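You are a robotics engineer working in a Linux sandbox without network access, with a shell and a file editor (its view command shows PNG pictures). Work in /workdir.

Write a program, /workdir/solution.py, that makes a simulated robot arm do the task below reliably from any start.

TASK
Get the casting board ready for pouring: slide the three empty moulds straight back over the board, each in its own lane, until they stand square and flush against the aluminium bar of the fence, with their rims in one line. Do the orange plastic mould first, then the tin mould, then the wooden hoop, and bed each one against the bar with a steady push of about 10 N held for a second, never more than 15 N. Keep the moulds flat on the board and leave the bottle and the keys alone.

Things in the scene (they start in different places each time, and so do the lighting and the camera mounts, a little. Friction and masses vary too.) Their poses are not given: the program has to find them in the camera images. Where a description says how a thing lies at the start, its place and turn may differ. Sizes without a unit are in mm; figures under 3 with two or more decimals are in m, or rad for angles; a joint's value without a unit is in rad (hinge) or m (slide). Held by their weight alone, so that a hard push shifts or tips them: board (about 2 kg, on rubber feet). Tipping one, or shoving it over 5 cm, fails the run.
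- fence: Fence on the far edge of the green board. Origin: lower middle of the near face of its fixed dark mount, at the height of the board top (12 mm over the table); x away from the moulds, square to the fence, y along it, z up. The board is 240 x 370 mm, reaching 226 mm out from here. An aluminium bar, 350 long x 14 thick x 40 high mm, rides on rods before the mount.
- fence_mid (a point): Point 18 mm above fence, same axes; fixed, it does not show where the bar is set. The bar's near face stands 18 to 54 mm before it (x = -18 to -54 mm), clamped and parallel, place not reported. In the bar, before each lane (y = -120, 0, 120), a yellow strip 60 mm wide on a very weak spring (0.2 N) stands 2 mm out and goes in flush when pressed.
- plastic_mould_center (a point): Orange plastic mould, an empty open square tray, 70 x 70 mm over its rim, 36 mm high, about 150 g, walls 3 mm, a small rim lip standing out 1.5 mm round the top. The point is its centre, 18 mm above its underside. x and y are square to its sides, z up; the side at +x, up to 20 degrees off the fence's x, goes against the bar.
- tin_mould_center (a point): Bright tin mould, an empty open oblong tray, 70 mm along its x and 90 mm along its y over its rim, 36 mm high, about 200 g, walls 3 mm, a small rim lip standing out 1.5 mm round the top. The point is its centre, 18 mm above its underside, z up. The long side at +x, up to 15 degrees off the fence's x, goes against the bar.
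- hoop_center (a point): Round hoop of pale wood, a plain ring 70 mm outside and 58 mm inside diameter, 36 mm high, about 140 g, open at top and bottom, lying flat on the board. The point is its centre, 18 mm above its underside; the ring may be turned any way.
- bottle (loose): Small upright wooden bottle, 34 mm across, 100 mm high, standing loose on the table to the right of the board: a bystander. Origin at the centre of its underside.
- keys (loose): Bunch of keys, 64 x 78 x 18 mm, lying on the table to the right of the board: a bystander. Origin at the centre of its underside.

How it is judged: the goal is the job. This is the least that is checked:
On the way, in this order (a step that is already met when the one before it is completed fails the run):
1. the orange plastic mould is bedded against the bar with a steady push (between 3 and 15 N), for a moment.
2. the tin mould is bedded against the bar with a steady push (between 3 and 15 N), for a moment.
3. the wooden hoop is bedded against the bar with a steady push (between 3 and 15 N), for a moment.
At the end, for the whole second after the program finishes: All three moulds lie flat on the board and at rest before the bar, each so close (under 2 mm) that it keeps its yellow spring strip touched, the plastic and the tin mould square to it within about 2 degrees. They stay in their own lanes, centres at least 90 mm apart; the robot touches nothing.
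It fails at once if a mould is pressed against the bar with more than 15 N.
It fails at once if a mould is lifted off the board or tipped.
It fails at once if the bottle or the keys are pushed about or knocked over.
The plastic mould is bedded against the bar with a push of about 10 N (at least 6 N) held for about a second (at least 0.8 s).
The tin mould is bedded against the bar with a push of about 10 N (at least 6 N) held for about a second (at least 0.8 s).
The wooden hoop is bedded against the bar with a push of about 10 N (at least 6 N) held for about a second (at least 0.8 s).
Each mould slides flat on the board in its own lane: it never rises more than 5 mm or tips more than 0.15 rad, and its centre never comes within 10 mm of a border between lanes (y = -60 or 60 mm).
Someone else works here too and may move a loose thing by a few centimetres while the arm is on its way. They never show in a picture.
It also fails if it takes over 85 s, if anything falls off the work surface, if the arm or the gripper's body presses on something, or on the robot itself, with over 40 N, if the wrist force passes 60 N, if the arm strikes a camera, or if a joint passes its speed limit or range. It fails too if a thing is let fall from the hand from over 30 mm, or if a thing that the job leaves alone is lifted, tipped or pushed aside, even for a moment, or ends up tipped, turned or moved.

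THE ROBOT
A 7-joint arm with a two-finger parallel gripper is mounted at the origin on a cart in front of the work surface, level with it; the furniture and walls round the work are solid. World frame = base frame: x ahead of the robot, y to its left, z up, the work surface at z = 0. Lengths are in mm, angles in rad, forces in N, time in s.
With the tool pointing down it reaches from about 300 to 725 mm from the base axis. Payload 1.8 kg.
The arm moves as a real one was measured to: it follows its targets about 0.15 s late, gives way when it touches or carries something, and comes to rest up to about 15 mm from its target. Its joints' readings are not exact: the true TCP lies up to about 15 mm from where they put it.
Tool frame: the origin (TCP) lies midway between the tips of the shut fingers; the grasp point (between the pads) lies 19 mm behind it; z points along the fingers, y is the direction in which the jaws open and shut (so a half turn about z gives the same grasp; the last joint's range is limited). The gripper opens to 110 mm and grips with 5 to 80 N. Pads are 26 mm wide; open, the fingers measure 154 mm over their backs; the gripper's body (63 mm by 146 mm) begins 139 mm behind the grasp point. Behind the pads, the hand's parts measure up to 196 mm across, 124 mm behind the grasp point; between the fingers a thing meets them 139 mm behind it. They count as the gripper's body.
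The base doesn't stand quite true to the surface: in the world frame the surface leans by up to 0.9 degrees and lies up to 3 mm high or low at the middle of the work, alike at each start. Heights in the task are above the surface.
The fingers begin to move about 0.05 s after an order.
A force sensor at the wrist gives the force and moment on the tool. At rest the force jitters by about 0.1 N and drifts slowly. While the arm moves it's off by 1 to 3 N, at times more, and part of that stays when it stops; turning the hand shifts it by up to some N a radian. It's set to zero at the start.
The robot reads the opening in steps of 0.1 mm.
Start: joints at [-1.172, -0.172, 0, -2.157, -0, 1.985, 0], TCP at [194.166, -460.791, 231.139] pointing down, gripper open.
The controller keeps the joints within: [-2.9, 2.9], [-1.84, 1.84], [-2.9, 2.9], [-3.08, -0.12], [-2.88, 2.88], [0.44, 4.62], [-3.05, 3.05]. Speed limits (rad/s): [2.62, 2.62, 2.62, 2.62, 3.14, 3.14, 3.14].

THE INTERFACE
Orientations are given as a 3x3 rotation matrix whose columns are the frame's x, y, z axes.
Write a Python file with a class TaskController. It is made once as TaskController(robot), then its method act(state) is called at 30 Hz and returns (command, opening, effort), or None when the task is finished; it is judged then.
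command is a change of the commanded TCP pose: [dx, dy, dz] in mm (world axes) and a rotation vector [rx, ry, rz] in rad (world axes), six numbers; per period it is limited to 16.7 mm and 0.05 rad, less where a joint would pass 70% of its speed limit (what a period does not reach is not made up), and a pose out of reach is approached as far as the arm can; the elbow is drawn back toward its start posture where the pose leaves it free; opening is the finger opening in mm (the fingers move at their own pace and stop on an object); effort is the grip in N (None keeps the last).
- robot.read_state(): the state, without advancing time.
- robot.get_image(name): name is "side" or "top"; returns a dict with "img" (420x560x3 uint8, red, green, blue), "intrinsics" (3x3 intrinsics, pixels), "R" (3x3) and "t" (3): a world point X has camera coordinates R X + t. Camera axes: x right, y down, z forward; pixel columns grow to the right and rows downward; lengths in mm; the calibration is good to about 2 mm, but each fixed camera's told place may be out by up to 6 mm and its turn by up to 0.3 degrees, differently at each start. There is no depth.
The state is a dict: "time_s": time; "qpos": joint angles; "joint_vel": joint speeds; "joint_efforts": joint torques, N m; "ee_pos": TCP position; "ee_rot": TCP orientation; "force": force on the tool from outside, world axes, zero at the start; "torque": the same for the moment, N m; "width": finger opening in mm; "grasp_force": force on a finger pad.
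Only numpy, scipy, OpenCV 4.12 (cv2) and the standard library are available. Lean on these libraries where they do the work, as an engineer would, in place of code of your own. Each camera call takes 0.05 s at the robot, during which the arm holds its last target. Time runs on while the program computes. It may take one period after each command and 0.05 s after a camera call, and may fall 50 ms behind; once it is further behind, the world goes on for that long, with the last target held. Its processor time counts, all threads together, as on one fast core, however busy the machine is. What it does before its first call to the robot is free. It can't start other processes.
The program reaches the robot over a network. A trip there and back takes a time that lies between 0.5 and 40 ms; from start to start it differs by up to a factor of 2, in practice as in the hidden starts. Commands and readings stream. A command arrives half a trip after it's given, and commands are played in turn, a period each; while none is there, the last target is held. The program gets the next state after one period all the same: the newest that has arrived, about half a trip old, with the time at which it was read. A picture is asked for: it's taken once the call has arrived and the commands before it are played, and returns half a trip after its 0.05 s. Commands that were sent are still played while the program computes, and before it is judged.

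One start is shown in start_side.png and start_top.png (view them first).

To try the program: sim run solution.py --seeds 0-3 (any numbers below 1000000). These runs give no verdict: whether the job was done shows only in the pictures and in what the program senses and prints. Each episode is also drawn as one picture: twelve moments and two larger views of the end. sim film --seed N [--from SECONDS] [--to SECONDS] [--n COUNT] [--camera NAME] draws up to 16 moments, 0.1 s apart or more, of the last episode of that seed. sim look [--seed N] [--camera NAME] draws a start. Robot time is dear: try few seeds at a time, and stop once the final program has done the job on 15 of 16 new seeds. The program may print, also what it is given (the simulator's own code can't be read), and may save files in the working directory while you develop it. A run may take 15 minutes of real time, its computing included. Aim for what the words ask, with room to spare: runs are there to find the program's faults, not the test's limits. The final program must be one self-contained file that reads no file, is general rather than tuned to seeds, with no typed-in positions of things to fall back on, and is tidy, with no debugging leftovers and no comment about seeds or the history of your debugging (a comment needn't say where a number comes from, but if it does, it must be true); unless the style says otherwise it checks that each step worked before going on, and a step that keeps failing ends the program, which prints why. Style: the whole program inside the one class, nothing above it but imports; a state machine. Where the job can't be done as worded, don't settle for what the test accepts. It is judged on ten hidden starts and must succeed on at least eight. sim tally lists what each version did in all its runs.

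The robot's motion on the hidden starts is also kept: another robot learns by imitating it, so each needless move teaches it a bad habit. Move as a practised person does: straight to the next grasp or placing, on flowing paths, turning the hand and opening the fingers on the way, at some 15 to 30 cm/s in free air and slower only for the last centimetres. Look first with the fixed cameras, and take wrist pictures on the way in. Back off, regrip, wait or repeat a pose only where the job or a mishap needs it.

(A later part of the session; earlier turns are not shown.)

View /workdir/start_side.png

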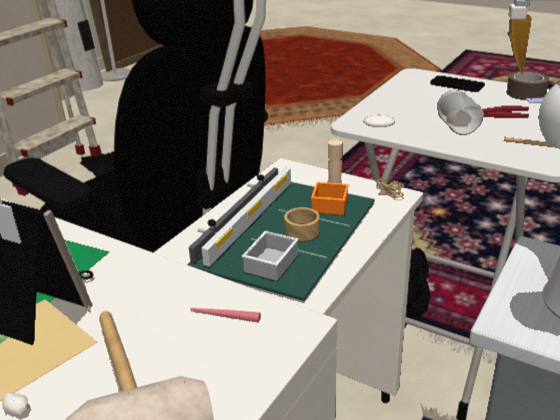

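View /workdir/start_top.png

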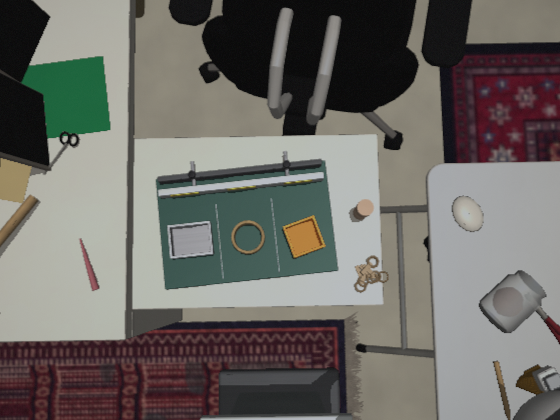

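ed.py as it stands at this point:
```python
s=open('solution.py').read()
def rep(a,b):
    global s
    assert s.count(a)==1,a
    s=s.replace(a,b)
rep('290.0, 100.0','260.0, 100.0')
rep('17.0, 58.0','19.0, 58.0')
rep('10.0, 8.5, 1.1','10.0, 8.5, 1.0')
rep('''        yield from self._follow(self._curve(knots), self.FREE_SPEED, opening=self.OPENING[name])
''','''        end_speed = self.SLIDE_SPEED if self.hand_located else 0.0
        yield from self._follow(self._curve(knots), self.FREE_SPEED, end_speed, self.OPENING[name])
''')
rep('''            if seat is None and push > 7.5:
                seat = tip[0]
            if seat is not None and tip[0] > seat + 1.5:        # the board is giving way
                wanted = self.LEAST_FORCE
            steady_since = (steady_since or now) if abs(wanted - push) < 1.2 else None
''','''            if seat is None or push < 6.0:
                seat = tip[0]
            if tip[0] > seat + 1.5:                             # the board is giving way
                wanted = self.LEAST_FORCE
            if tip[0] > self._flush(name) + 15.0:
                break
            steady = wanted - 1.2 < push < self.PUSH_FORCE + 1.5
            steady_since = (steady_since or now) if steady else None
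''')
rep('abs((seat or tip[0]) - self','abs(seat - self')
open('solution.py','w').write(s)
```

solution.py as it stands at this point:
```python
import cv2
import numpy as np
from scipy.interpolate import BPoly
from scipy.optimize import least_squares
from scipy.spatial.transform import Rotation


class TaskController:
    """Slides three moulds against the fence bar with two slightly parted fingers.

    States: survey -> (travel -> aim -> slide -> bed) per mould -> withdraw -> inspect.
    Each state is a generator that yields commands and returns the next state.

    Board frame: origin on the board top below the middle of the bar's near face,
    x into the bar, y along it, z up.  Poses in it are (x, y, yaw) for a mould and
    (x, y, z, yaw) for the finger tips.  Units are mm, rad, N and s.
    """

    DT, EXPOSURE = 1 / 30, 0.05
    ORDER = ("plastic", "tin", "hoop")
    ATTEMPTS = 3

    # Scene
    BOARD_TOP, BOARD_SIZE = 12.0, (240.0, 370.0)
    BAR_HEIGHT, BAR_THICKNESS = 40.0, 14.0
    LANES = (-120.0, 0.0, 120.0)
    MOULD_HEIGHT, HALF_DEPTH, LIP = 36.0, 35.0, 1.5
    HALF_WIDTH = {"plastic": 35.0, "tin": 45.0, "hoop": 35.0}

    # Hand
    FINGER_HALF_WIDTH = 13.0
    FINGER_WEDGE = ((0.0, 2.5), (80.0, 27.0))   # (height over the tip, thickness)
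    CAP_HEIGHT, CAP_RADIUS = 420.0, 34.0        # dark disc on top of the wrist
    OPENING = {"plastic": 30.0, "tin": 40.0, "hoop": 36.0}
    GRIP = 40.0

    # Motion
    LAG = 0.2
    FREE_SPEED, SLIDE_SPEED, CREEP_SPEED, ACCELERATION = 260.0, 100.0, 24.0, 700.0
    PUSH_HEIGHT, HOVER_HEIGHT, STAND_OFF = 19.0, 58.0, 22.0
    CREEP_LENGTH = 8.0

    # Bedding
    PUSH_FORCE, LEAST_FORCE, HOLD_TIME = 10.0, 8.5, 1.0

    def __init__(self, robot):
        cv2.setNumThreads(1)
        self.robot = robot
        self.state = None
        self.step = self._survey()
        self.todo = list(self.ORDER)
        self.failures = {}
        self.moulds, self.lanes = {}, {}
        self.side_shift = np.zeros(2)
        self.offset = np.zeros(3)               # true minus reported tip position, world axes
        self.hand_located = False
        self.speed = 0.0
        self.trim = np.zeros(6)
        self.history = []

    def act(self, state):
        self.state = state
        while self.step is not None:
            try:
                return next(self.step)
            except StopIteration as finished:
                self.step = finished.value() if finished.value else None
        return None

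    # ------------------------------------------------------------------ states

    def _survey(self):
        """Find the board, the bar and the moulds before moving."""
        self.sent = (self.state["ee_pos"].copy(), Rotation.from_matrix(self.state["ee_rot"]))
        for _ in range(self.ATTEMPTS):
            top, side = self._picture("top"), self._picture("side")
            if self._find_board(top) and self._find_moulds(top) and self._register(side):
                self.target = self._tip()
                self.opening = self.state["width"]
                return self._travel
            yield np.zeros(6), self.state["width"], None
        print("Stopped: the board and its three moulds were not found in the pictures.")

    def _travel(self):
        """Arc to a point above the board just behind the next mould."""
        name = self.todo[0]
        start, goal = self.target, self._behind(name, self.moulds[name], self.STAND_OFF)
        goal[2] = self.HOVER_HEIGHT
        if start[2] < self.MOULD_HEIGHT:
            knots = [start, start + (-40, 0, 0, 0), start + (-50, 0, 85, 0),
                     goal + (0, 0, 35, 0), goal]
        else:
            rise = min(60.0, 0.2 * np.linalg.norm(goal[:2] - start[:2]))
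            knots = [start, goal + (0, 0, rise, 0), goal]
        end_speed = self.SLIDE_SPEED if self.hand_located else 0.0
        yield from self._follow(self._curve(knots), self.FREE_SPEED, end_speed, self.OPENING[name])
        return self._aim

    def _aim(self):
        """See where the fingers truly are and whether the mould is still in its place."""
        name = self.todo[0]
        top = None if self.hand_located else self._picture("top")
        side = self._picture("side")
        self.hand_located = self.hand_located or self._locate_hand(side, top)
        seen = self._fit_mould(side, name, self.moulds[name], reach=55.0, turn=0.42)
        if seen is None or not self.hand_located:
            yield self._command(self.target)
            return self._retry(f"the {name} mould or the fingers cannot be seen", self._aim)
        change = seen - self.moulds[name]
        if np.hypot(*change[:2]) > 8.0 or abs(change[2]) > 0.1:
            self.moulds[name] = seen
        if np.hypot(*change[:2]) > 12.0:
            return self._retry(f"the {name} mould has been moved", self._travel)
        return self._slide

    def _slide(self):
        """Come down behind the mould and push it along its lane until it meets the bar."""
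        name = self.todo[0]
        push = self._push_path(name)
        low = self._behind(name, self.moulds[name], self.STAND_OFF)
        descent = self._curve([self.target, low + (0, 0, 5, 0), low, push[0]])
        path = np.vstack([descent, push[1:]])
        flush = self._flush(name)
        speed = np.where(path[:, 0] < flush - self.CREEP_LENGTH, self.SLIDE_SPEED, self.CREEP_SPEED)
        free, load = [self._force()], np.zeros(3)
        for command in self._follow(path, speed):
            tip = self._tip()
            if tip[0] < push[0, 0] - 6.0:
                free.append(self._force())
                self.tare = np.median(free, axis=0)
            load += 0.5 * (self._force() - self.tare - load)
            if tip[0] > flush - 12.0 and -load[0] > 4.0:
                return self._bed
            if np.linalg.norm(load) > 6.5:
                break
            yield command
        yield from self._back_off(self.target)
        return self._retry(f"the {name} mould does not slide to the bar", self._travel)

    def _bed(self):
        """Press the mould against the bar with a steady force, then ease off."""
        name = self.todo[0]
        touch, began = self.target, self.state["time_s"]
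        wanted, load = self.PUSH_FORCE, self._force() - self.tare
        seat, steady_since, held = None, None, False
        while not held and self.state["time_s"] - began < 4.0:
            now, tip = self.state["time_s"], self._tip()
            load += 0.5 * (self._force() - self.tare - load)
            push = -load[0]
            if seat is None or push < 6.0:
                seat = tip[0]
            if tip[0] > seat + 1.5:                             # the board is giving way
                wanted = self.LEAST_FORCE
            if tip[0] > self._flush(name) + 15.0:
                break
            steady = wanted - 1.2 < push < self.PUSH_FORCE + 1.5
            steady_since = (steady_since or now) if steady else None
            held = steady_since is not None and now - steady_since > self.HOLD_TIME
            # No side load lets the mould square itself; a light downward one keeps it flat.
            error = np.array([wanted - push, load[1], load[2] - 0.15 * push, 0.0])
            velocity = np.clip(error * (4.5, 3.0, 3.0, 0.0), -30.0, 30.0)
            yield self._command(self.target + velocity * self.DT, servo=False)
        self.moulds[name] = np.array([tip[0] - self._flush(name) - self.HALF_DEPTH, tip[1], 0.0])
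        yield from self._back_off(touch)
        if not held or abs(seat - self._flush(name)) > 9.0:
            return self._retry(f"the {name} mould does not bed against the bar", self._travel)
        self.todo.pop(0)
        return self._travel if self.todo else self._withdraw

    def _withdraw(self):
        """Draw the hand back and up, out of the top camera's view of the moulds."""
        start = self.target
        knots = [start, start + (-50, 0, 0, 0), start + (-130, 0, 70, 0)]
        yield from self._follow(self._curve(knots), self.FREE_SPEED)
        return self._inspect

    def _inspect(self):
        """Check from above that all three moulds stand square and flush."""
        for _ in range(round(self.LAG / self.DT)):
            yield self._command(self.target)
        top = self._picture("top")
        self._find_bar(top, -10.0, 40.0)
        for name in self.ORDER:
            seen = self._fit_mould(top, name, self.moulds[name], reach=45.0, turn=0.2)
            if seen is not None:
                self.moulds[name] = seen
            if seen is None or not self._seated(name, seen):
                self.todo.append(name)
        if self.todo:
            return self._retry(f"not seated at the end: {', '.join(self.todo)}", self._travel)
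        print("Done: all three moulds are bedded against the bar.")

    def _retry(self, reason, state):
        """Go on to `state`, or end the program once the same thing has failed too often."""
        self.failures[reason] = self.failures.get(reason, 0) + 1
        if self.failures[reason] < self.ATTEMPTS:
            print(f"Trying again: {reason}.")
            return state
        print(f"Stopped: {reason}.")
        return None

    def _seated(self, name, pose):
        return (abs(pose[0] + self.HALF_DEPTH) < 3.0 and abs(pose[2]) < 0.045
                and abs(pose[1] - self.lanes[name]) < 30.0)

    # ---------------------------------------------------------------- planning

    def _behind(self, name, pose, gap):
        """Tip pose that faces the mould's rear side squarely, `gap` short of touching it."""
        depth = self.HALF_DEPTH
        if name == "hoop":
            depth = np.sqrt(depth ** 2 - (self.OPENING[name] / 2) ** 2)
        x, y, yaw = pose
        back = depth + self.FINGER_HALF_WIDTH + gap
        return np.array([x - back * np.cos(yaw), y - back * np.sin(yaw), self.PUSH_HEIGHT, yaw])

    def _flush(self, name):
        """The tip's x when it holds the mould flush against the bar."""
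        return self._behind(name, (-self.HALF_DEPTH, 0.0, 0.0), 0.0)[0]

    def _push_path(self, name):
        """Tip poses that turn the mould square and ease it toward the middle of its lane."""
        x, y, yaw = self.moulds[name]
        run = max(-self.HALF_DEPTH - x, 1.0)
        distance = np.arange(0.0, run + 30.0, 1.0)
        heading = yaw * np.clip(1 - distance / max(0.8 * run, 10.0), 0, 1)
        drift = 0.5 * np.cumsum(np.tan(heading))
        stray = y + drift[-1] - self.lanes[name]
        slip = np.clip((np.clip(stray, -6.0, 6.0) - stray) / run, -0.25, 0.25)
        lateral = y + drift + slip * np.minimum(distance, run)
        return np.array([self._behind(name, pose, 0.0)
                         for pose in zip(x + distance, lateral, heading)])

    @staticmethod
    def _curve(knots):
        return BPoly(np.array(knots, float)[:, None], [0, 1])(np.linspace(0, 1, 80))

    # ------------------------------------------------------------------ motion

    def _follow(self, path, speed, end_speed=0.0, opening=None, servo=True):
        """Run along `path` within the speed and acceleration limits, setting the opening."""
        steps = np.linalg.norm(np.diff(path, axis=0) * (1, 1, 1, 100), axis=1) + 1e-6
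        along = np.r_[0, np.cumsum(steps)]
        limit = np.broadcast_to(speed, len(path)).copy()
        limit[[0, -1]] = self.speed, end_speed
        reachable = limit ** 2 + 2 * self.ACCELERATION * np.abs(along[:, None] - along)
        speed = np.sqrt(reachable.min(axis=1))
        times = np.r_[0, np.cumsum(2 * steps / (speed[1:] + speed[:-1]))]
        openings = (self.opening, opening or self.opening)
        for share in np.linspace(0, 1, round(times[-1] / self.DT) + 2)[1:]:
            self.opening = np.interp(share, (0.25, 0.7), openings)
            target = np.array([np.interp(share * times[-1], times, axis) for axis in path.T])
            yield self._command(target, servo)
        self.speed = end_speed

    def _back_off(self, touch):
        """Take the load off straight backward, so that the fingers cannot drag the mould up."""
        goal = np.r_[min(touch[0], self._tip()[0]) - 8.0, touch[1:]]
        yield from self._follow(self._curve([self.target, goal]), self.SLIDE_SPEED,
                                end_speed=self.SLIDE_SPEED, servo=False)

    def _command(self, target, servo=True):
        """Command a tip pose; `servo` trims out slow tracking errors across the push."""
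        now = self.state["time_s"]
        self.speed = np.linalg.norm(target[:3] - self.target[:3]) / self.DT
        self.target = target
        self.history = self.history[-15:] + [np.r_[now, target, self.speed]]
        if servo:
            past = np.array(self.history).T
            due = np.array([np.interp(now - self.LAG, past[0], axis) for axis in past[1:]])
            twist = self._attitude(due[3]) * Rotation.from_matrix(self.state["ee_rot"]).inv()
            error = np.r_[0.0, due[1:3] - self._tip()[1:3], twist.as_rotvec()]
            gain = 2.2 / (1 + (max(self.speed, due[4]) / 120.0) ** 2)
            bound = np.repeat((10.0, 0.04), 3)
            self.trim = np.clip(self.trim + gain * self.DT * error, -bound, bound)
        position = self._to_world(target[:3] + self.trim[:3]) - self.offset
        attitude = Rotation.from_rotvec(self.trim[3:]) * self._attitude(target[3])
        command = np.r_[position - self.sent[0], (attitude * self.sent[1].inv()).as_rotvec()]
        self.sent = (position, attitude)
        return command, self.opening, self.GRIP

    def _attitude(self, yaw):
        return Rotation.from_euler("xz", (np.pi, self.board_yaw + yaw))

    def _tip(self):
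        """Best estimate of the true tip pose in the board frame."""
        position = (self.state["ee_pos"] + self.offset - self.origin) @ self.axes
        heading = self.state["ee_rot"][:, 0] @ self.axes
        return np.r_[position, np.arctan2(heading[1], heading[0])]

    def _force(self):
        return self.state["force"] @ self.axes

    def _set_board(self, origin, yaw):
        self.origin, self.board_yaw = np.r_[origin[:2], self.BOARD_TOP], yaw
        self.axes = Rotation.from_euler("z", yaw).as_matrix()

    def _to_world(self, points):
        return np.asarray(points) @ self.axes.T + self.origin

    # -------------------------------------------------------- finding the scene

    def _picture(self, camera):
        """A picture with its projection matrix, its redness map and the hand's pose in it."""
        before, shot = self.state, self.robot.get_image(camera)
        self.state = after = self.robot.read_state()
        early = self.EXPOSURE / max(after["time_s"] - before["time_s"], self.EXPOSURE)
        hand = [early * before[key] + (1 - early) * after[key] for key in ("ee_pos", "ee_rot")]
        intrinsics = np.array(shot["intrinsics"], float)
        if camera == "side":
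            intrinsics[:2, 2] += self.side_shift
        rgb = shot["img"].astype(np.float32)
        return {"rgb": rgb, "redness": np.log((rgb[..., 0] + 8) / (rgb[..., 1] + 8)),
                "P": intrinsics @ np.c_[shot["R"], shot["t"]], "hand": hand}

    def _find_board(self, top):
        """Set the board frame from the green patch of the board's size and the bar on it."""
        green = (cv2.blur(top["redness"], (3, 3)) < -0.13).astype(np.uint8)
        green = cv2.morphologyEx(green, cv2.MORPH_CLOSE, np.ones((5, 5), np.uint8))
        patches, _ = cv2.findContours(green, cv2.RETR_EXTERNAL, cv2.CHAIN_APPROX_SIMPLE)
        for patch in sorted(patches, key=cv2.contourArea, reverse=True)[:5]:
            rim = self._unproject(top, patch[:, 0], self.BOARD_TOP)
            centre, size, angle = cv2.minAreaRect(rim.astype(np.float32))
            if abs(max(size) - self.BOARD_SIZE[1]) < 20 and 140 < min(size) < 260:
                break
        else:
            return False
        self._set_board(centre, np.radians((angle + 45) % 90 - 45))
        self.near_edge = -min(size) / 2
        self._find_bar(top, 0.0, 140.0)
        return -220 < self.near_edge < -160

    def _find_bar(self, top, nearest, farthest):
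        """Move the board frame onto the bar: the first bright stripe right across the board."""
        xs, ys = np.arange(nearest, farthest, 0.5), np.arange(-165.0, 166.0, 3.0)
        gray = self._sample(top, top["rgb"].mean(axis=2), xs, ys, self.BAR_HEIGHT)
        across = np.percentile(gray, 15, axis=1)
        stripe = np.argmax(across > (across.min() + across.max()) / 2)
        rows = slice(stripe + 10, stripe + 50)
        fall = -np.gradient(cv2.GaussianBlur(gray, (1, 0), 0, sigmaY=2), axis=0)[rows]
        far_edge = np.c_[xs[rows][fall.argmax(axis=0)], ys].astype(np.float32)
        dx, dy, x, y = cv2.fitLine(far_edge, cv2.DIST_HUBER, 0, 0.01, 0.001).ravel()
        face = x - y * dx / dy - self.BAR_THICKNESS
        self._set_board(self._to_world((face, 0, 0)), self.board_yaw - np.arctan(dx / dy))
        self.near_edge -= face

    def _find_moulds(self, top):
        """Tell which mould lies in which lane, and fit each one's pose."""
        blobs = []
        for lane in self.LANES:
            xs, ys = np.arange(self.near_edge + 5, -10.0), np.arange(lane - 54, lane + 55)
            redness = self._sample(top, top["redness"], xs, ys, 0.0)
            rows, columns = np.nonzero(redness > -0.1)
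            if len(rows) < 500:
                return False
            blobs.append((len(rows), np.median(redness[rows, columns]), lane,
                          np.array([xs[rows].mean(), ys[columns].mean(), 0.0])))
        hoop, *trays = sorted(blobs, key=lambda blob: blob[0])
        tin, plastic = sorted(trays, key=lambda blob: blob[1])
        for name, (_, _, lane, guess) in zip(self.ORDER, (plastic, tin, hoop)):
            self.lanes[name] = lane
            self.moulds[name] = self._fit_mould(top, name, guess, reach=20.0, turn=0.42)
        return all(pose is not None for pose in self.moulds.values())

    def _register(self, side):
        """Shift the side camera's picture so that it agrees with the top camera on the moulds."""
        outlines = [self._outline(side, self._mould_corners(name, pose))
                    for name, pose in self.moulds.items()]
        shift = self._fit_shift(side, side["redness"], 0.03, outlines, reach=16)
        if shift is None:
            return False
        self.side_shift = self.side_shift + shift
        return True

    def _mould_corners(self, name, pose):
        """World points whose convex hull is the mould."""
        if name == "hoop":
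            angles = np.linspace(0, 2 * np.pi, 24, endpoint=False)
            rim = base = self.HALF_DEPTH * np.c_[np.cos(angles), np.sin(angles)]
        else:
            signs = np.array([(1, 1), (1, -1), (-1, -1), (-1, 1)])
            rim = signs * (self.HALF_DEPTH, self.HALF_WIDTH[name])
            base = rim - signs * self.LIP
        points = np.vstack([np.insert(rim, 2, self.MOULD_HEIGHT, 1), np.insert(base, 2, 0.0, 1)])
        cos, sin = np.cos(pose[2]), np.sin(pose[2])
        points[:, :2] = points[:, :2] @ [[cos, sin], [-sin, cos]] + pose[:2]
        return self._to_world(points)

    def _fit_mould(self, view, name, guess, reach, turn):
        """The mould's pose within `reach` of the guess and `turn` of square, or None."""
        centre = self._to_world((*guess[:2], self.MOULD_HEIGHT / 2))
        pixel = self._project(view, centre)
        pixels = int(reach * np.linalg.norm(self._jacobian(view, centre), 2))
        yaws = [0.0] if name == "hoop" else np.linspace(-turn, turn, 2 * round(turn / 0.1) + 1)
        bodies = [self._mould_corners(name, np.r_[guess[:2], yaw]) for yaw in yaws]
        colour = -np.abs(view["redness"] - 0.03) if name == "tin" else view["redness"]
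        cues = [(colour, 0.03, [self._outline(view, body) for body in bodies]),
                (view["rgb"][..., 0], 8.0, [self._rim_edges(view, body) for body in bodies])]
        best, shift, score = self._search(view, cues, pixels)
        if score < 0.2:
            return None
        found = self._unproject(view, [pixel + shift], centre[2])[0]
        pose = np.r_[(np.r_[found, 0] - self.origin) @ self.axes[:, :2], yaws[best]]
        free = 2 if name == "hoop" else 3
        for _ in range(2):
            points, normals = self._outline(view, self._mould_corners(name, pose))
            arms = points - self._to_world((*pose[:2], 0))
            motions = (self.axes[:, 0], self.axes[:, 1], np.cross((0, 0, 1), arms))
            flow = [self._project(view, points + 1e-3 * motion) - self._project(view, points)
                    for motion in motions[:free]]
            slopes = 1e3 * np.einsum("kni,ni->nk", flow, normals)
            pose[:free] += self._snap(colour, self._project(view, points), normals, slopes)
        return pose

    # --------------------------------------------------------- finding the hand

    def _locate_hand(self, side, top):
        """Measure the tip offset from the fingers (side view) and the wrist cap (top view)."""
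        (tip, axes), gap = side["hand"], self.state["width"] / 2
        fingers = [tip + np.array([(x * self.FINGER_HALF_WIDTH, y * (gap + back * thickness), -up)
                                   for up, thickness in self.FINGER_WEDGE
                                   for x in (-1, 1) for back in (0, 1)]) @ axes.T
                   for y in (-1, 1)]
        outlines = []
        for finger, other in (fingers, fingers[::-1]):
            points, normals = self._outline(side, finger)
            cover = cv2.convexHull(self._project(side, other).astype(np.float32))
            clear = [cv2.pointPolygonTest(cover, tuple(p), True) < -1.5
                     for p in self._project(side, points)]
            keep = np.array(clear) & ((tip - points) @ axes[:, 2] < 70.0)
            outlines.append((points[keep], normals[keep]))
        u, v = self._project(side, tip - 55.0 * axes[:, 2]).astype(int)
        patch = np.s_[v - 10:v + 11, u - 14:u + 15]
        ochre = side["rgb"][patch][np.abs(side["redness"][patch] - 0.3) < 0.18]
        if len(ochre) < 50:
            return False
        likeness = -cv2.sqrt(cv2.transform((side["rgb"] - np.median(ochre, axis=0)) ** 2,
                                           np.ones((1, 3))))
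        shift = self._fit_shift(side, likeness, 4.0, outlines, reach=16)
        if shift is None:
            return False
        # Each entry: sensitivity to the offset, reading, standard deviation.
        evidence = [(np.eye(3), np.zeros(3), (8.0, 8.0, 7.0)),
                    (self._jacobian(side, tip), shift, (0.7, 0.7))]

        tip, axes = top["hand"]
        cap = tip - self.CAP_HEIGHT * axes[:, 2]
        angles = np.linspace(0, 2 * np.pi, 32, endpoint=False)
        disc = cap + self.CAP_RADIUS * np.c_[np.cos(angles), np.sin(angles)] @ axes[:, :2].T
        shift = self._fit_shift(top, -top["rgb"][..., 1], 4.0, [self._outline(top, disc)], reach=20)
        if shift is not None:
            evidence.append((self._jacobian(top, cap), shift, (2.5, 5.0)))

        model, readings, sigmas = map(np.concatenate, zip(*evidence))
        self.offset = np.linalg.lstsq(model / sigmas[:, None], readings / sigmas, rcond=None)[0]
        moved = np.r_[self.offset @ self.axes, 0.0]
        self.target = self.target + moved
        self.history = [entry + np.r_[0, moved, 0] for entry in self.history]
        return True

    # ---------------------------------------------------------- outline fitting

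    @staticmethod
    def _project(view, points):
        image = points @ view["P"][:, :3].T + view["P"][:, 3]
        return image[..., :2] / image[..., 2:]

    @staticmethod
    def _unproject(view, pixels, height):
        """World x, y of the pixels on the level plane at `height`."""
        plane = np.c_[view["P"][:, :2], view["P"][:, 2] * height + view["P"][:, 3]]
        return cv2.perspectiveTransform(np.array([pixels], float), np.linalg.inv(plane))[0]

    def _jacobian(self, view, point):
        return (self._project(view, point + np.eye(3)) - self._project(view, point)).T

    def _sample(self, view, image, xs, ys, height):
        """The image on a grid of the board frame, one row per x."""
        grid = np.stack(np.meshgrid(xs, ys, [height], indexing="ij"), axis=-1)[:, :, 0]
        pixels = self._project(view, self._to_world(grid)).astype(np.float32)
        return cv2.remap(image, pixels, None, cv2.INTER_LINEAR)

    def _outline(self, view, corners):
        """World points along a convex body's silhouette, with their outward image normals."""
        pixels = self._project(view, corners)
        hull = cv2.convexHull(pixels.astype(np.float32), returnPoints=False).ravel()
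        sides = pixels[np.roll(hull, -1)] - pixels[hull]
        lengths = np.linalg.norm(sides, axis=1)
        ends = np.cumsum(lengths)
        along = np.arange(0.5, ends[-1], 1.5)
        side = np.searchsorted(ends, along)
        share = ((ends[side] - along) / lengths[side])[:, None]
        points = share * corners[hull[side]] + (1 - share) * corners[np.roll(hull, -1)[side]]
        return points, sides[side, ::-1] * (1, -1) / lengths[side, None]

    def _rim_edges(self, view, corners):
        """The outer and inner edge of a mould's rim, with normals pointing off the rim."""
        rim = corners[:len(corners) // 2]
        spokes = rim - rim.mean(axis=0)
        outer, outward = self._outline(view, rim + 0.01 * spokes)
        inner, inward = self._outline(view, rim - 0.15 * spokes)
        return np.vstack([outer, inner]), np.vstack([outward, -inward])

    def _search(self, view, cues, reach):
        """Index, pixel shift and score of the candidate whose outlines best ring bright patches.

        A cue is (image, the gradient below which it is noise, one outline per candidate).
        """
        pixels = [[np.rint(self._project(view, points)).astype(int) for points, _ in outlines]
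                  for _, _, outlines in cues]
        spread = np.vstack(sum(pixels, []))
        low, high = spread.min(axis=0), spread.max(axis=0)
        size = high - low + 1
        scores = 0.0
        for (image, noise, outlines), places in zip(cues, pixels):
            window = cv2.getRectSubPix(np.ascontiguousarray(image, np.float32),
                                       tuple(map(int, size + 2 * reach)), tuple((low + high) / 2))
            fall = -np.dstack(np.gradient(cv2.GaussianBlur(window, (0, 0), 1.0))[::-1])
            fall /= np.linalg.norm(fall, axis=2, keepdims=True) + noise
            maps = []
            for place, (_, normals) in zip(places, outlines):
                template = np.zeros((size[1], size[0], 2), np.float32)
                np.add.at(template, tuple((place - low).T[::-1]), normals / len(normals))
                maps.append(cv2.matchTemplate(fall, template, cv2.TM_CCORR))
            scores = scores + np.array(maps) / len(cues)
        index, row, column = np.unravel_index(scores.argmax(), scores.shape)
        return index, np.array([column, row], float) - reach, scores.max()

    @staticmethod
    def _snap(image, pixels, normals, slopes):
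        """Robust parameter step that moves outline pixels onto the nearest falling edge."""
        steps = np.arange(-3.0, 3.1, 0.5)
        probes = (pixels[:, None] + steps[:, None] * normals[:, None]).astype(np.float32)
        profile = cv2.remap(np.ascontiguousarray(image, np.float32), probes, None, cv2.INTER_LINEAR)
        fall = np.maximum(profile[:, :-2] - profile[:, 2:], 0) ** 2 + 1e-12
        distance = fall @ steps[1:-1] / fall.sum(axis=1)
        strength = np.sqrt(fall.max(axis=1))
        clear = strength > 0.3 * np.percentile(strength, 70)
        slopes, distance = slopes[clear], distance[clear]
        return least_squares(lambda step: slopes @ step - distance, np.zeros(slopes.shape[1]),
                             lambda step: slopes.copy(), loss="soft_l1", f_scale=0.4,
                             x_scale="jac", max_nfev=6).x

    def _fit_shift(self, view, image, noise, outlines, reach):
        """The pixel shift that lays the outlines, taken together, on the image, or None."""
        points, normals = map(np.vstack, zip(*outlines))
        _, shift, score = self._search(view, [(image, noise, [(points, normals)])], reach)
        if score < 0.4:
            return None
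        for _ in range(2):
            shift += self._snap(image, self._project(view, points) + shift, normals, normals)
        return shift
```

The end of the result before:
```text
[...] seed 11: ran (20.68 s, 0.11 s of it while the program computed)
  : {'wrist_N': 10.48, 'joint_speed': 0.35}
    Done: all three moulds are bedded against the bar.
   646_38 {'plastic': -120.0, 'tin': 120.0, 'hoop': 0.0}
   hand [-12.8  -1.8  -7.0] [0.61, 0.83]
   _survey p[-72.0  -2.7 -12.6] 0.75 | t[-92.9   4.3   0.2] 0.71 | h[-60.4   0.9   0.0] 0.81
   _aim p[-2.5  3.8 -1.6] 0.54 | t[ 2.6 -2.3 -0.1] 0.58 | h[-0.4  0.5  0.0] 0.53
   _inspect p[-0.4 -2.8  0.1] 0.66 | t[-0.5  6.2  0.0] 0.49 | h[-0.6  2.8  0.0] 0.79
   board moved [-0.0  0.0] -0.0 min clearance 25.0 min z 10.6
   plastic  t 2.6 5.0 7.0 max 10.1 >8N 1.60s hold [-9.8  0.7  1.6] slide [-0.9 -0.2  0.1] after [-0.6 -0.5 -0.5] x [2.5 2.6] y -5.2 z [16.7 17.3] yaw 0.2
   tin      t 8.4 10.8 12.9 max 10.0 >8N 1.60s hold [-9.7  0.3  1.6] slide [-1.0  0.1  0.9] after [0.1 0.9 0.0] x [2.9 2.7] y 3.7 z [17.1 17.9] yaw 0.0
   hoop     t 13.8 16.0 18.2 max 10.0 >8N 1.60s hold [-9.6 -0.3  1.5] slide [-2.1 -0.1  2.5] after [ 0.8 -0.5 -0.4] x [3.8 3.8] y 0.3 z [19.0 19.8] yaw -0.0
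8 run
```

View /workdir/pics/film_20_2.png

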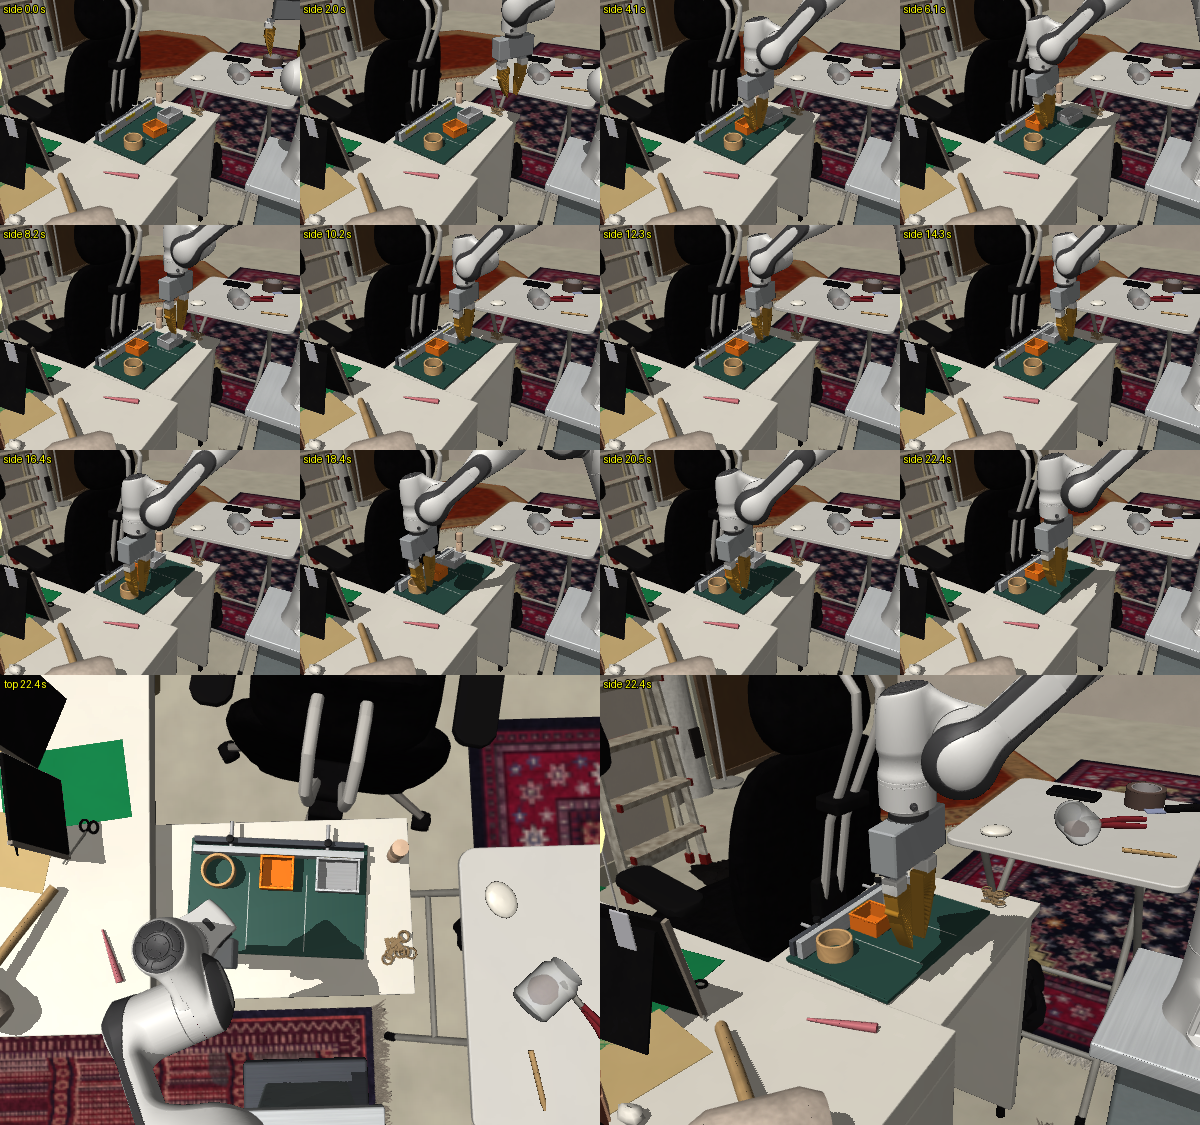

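```bash
cd /workdir; cat > ed.py <<'E'
s=open('solution.py').read()
def rep(a,b):
    global s
    assert s.count(a)==1,a
    s=s.replace(a,b)
rep('''            if tip[0] > self._flush(name) + 15.0:
''','''            if tip[0] > min(seat + 12.0, self._flush(name) + 28.0):
''')
rep('abs(seat - self._flush(name)) > 9.0','seat < self._flush(name) - 8.0')
rep('self._find_bar(top, -10.0, 40.0)','self._find_bar(top)')
rep('self._find_bar(top, 0.0, 140.0)','self._find_bar(top)')
rep('def _find_bar(self, top, nearest, farthest):','def _find_bar(self, top):')
rep('the first bright stripe right across the board','a bright stripe right across the board')
rep('''        xs, ys = np.arange(nearest, farthest, 0.5), np.arange(-165.0, 166.0, 3.0)
''','''        xs, ys = self.near_edge + np.arange(155.0, 250.0, 0.5), np.arange(-165.0, 166.0, 3.0)
''')
rep('''        stripe = np.argmax(across > (across.min() + across.max()) / 2)
        rows = slice(stripe + 10, stripe + 50)
''','''        before, on, behind = (np.interp(xs + dx, xs, across) for dx in (-11.0, 0.0, 11.0))
        stripe = xs[np.argmax(on - np.maximum(before, behind))]
        rows = (xs > stripe) & (xs < stripe + self.BAR_THICKNESS + 2.0)
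''')
open('solution.py','w').write(s)
E
python3 ed.py; cat > re.py.txt <<'E'
E
rm re.py.txt; cat > chk.py <<'E'
import pickle,glob,cv2,numpy as np,sys
from solution import TaskController as TC
np.set_printoptions(precision=1,suppress=True,linewidth=200)
def view(p):
    rgb=p[1].astype(np.float32);return dict(rgb=rgb,redness=np.log((rgb[...,0]+8)/(rgb[...,1]+8)),P=p[2])
L=[]
import os
for f in sorted(glob.glob('logs/*.pkl'),key=os.path.getmtime)[-int(sys.argv[1]):]:
    d=pickle.load(open(f,'rb'));c=TC(None);a,b=view(d['pics'][0]),view(d['pics'][-1])
    ok=c._find_board(a);o=c.origin-d['origin'];c._find_bar(b);lo=d['ev'][-1]['fit'][6]
    print(f,ok,o,c.origin-lo)
    u=c._project(a,c._to_world((-70,-50,0)))
    A,B=[cv2.getRectSubPix(v['rgb'][:,:,::-1].copy(),(270,160),tuple(u)) for v in(a,b)]
    L.append(cv2.resize(np.clip(np.vstack([B,np.abs(A-B)*3]),0,255).astype(np.uint8),None,fx=1.7,fy=1.7,interpolation=cv2.INTER_CUBIC))
while len(L)%4:L.append(L[0]*0)
cv2.imwrite('z.png',np.vstack([np.hstack(L[i:i+4]) for i in range(0,len(L),4)]))
E
python3 chk.py 12
```

View /workdir/z.png

```text
logs/577_103.pkl True [-0. -0.  0.] [-0. -0.  0.]
logs/597_73.pkl True [-0.2 -0.   0. ] [-0.1 -0.   0. ]
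logs/643_30.pkl True [-0.  0.  0.] [ 0. -0.  0.]
logs/671_43.pkl True [-0.  0.  0.] [-0.  0.  0.]
logs/633_49.pkl True [-0.  0.  0.] [ 0.1 -0.   0. ]
logs/667_51.pkl True [ 0. -0.  0.] [ 0.1 -0.   0. ]
logs/573_84.pkl True [ 0. -0.  0.] [ 0. -0.  0.]
logs/671_63.pkl True [ 0. -0.  0.] [-0.  0.  0.]
logs/602_48.pkl True [-0.  0.  0.] [ 0.1 -0.   0. ]
logs/654_62.pkl True [0. 0. 0.] [0.1 0.  0. ]
logs/582_81.pkl True [-0.1 -0.   0. ] [0. 0. 0.]
logs/646_38.pkl True [-0.1  0.   0. ] [-0.2  0.   0. ]
```

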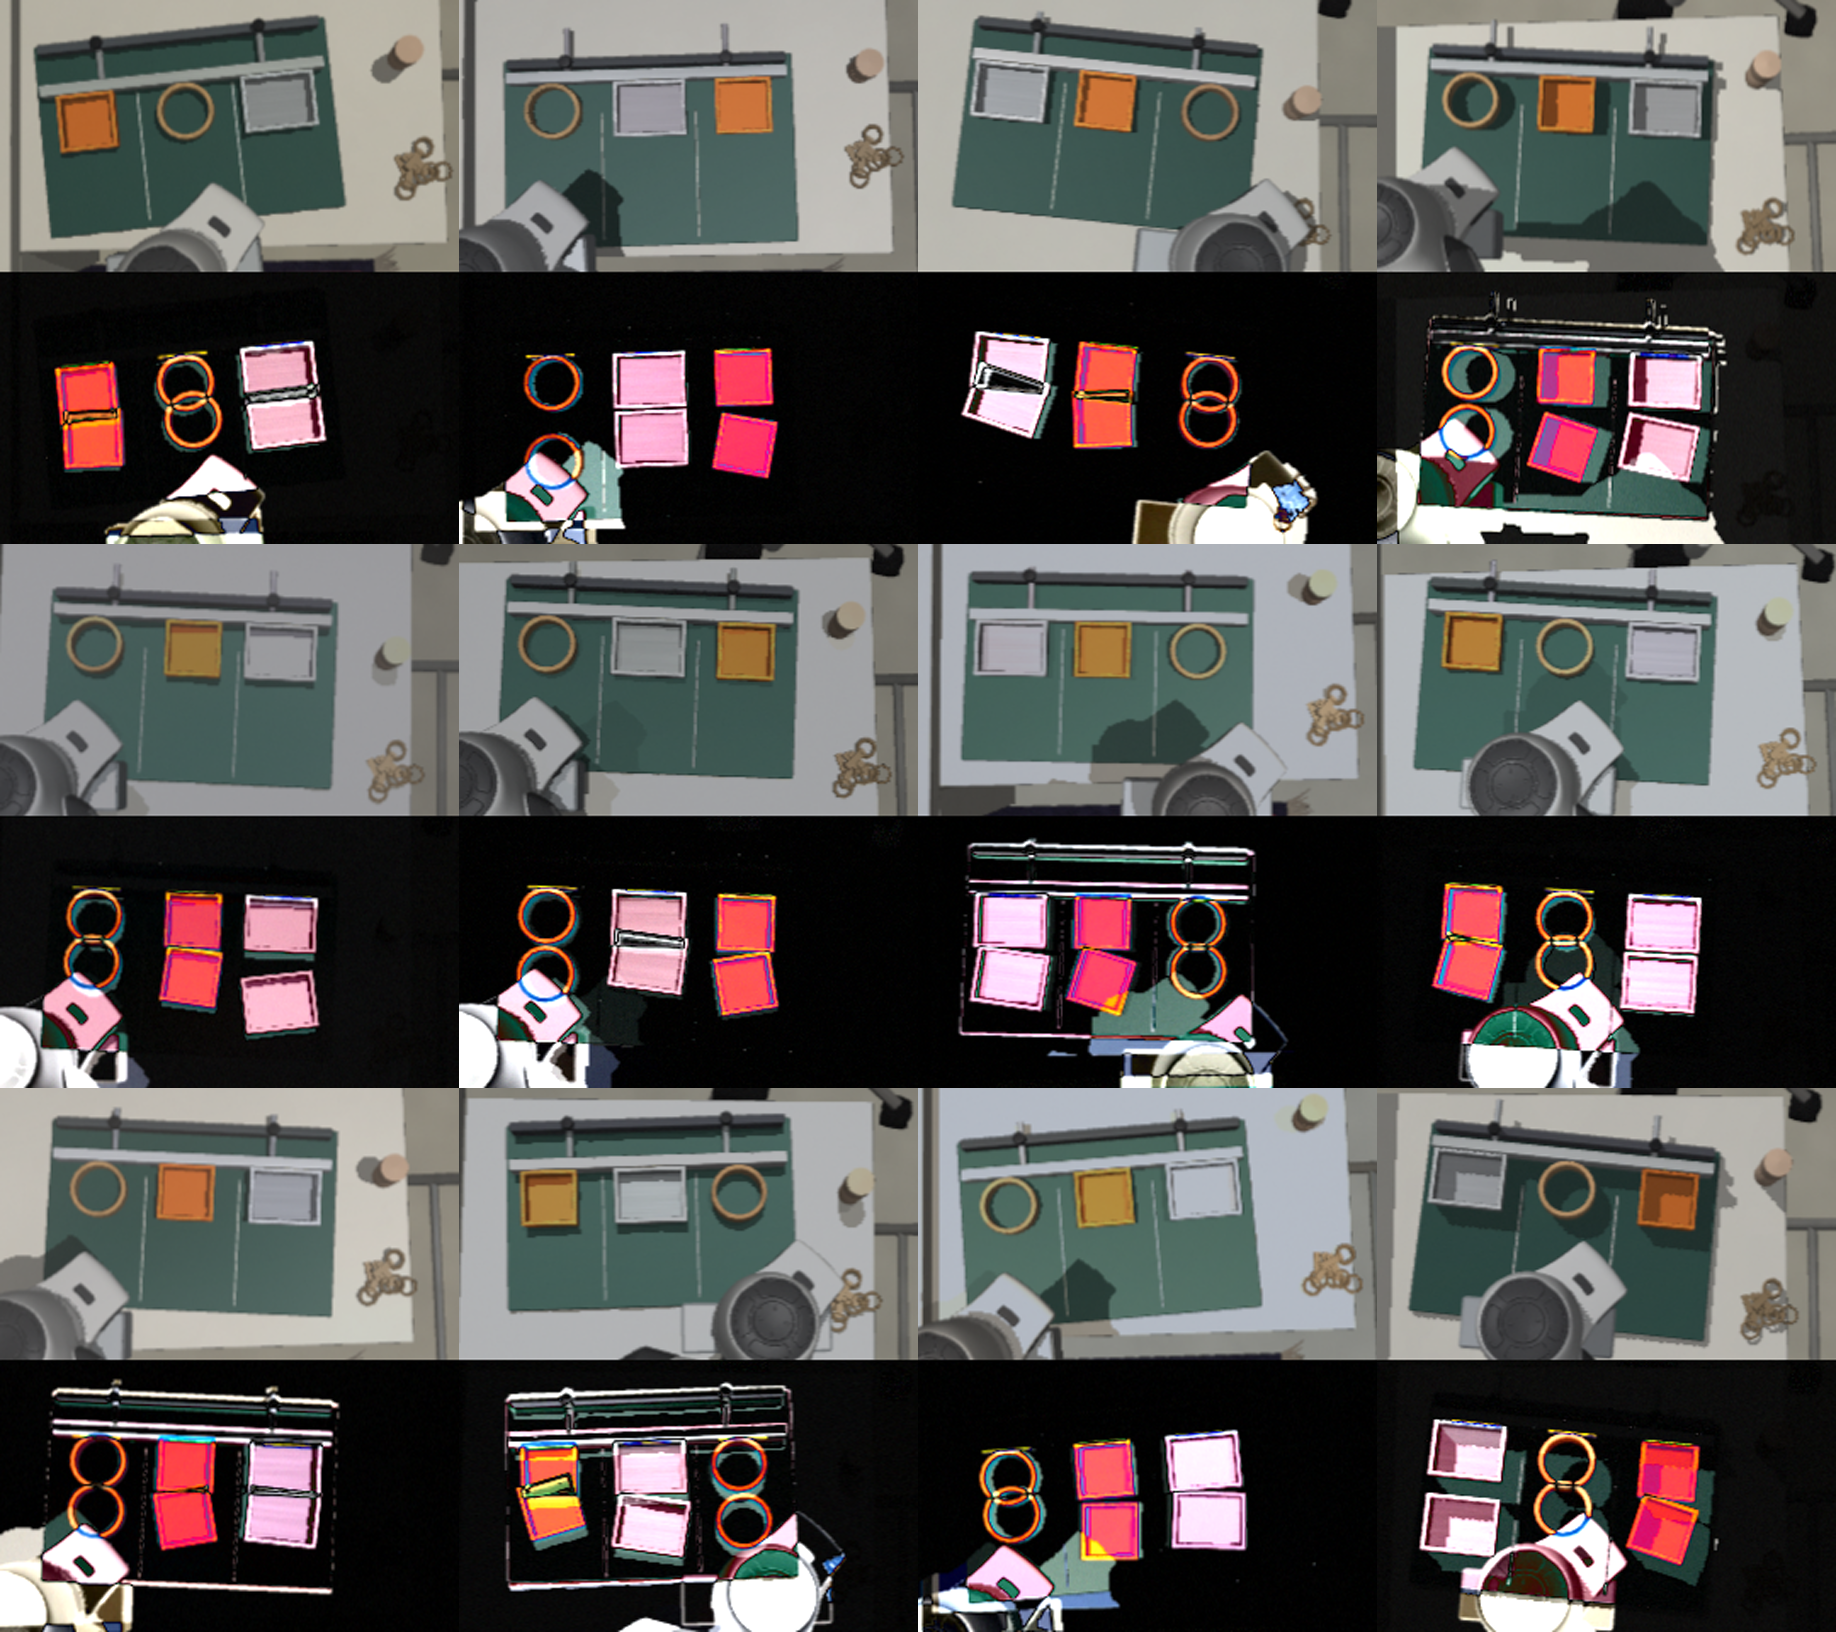

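```bash
cd /workdir; cat > ed.py <<'E'
s=open('solution.py').read()
def rep(a,b):
    global s
    assert s.count(a)==1,a
    s=s.replace(a,b)
rep('19.0, 58.0','19.0, 62.0')
rep('''        free, load = [self._force()], np.zeros(3)
''','''        self.tare = self._force()
        free, load = [self.tare], np.zeros(3)
''')
open('solution.py','w').write(s)
E
python3 ed.py; cat > fault.py <<'E'

B2=TaskController
class TaskController(B2):
    def _register(s, side):
        r=super()._register(side)
        s.k=int(s.origin[0])%2
        d=[(30,0,0),(0,28,.15),(-25,-18,0)]
        for i,n in enumerate(s.ORDER):
            s.moulds[n]=s.moulds[n]+np.array(d[(i+s.k)%3])*(1,1,n!='hoop')
        s.lanes['hoop']+=22*(1 if s.lanes['hoop']>=0 else -1)*(-1 if s.lanes['hoop'] else 1)
        s.once=True
        return r
    def _seated(s,n,p):
        if s.once and n=='tin': s.once=False; return False
        return super()._seated(n,p)
E
cat solution.py wrap.py fault.py > dev.py; sim run dev.py --seeds 12-14 | python3 an.py
```

```text
seed 12: ran (28.01 s, 0.12 s of it while the program computed)
  : {'wrist_N': 10.4, 'joint_speed': 0.37}
    Trying again: the plastic mould has been moved.
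    Trying again: the tin mould has been moved.
    Trying again: the hoop mould has been moved.
    Trying again: not seated at the end: tin.
    Done: all three moulds are bedded against the bar.
   627_71 {'plastic': 120.0, 'tin': -120.0, 'hoop': 22.0}
   hand [-7.4  3.1 -6.2] [0.57, 0.86]
   _survey p[-74.2  -3.1 -13.3] 0.65 | t[-84.0  -3.4   1.1] 0.56 | h[-52.2 -19.1   0.0] 0.78
   _aim p[ -0.9 -28.2  -8.7] 0.48 | p[ 0.0  0.1 -0.2] 0.51 | t[24.6 20.9  0.7] 0.42 | t[-0.1  0.0 -0.2] 0.44 | h[-30.7   1.2   0.0] 0.65 | h[-0.2 -0.2  0.0] 0.51 | t[-1.1  4.5  0.7] 0.31
   _inspect p[-0.2 -1.0  0.2] 0.59 | t[ 0.1 -2.5 -0.0] 0.4 | h[ 0.4 -2.1  0.0] 0.73 | p[-0.6 -1.1  0.2] 0.59 | t[ 0.1 -2.6 -0.0] 0.41 | h[ 0.4 -2.1  0.0] 0.72
   board moved [-0.1  0.0] -0.02 min clearance 23.3 min z 11.2
   plastic  t 4.0 6.2 8.2 max 10.1 >8N 1.57s hold [-9.7  0.2  1.6] slide [-1.1 -0.6  0.2] after [ 0.4  0.7 -0.5] x [-0.6 -0.8] y -4.6 z [16.8 17.5] yaw 0.4
   tin      t 9.9 12.2 14.2 max 10.1 >8N 1.53s hold [-9.7 -0.3  1.6] slide [-1.5  0.2  0.8] after [-0.4 -0.5 -0.1] x [0.7 0.5] y -0.5 z [17.0 17.7] yaw -0.2
   hoop     t 15.4 17.5 19.7 max 9.9 >8N 1.57s hold [-9.7  0.3  1.7] slide [-1.0 -0.2  1.2] after [1.0 0.2 0.2] x [1.7 1.7] y -5.4 z [18.0 18.8] yaw -0.0
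   tin      t 21.9 23.5 25.5 max 10.1 >8N 1.50s hold [-9.7 -0.3  1.6] slide [-0.1 -0.1 -0.2] after [ 0.5  0.5 -0.9] x [1.1 0.9] y -2.6 z [16.3 17.6] yaw -0.2
seed 13: ran (28.75 s, 0.12 s of it while the program computed)
  : {'wrist_N': 10.82, 'joint_speed': 0.37}
    Trying again: the plastic mould has been moved.
    Trying again: the tin mould has been moved.
    Trying again: the hoop mould has been moved.
    Trying again: not seated at the end: tin.
    Done: all three moulds are bedded against the bar.
   607_76 {'plastic': 120.0, 'tin': 0.0, 'hoop': -98.0}
   hand [-4.0  2.5 -4.8] [0.64, 0.83]
   _survey p[-95.7   4.9 -17.0] 0.69 | t[-62.7   4.3   7.7] 0.56 | h[-95.7 -23.3   0.0] 0.75
   _aim p[-31.1   0.0  -0.9] 0.55 | p[-0.2 -0.0  0.3] 0.5 | t[  1.8 -25.8  -8.9] 0.54 | t[ 0.3 -0.1  0.6] 0.65 | h[25.2 23.0  0.0] 0.5 | h[ 0.0 -0.1  0.0] 0.5 | t[-1.6  2.1  0.2] 0.45
   _inspect p[-0.2  2.5  0.3] 0.62 | t[-0.5  3.9 -0.0] 0.4 | h[ 0.2 -5.6  0.0] 0.71 | p[-0.2  2.4  0.4] 0.61 | t[-0.5  3.9 -0.0] 0.39 | h[ 0.3 -5.6  0.0] 0.72
   board moved [ 2.7 -0.1] -0.56 min clearance 11.5 min z 11.4
   plastic  t 3.9 6.4 9.3 max 9.7 >8N 2.40s hold [-8.8 -0.2  2.0] slide [0.3 0.1 0.0] after [0.9 1.3 0.4] x [-0.8  2.8] y -1.6 z [16.5 17.2] yaw 0.0
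   tin      t 10.4 12.6 14.6 max 10.0 >8N 1.53s hold [-9.6 -0.1  1.6] slide [-0.9  0.1 -0.1] after [ 0.2  0.1 -0.4] x [2.3 2.1] y 6.1 z [17.7 18.3] yaw -0.6
   hoop     t 16.0 18.5 20.6 max 10.0 >8N 1.50s hold [-9.7 -0.2  1.6] slide [-1.5 -0.6  1.5] after [ 1.4  0.3 -1.1] x [3.1 3.1] y -6.4 z [16.9 17.6] yaw -0.3
   tin      t 22.7 24.2 26.2 max 10.0 >8N 1.53s hold [-9.7  0.3  1.6] slide [-0.3 -0.2 -0.3] after [ 0.6  0.0 -0.5] x [-0.1 -0.3] y 4.0 z [16.4 17.8] yaw 0.0
seed 14: ran (28.6 s, 0.12 s of it while the program computed)
  : {'wrist_N': 10.78, 'joint_speed': 0.34}
    Trying again: the plastic mould has been moved.
    Trying again: the tin mould has been moved.
    Trying again: the hoop mould has been moved.
    Trying again: not seated at the end: tin.
    Done: all three moulds are bedded against the bar.
   670_71 {'plastic': 0.0, 'tin': -120.0, 'hoop': 98.0}
   hand [-6.0  5.9 -8.7] [0.78, 0.8]
   _survey p[-83.0   0.1   7.5] 0.74 | t[-75.6   1.7 -10.9] 0.69 | h[-76.1  22.7   0.0] 0.8
   _aim p[-30.9   2.7   0.0] 0.46 | p[ 0.0  0.1 -0.1] 0.46 | t[ -1.9 -22.4  -8.4] 0.32 | t[-0.1 -0.2 -0.0] 0.27 | h[25.1 17.3  0.0] 0.54 | h[0.0 0.1 0.0] 0.54 | t[-2.7 -7.7 -0.5] 0.23
   _inspect p[0.1 1.6 0.2] 0.7 | t[ 0.1  1.1 -0.1] 0.53 | h[0.6 7.7 0.0] 0.73 | p[0.0 1.5 0.2] 0.7 | t[-0.1  1.1  0.3] 0.51 | h[0.7 7.6 0.0] 0.75
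   board moved [0.0 0.0] -0.02 min clearance 13.2 min z 11.3
   plastic  t 3.5 5.9 8.0 max 10.2 >8N 1.60s hold [-9.7  0.5  1.5] slide [-0.9 -0.3  0.5] after [ 0.6  0.3 -0.1] x [3.7 3.5] y 5.1 z [16.5 17.2] yaw -0.2
   tin      t 9.1 11.5 13.6 max 10.0 >8N 1.50s hold [-9.7  0.0  1.6] slide [-1.6 -0.2  1.1] after [ 1.5 -1.1 -0.9] x [3.2 3.0] y 4.0 z [17.2 17.7] yaw 0.0
   hoop     t 15.2 17.8 19.9 max 10.0 >8N 1.53s hold [-9.7  0.5  1.6] slide [-0.8  0.2  2.1] after [ 1.9 -0.4 -0.8] x [6.6 6.6] y 5.4 z [17.7 18.7] yaw 0.4
   tin      t 22.4 24.1 26.1 max 10.3 >8N 1.60s hold [-9.9 -0.5  1.6] slide [-0.1  0.3  0.1] after [ 0.5  0.5 -0.2] x [3.3 3.2] y -5.5 z [17.2 18.3] yaw -0.3
3 run
```

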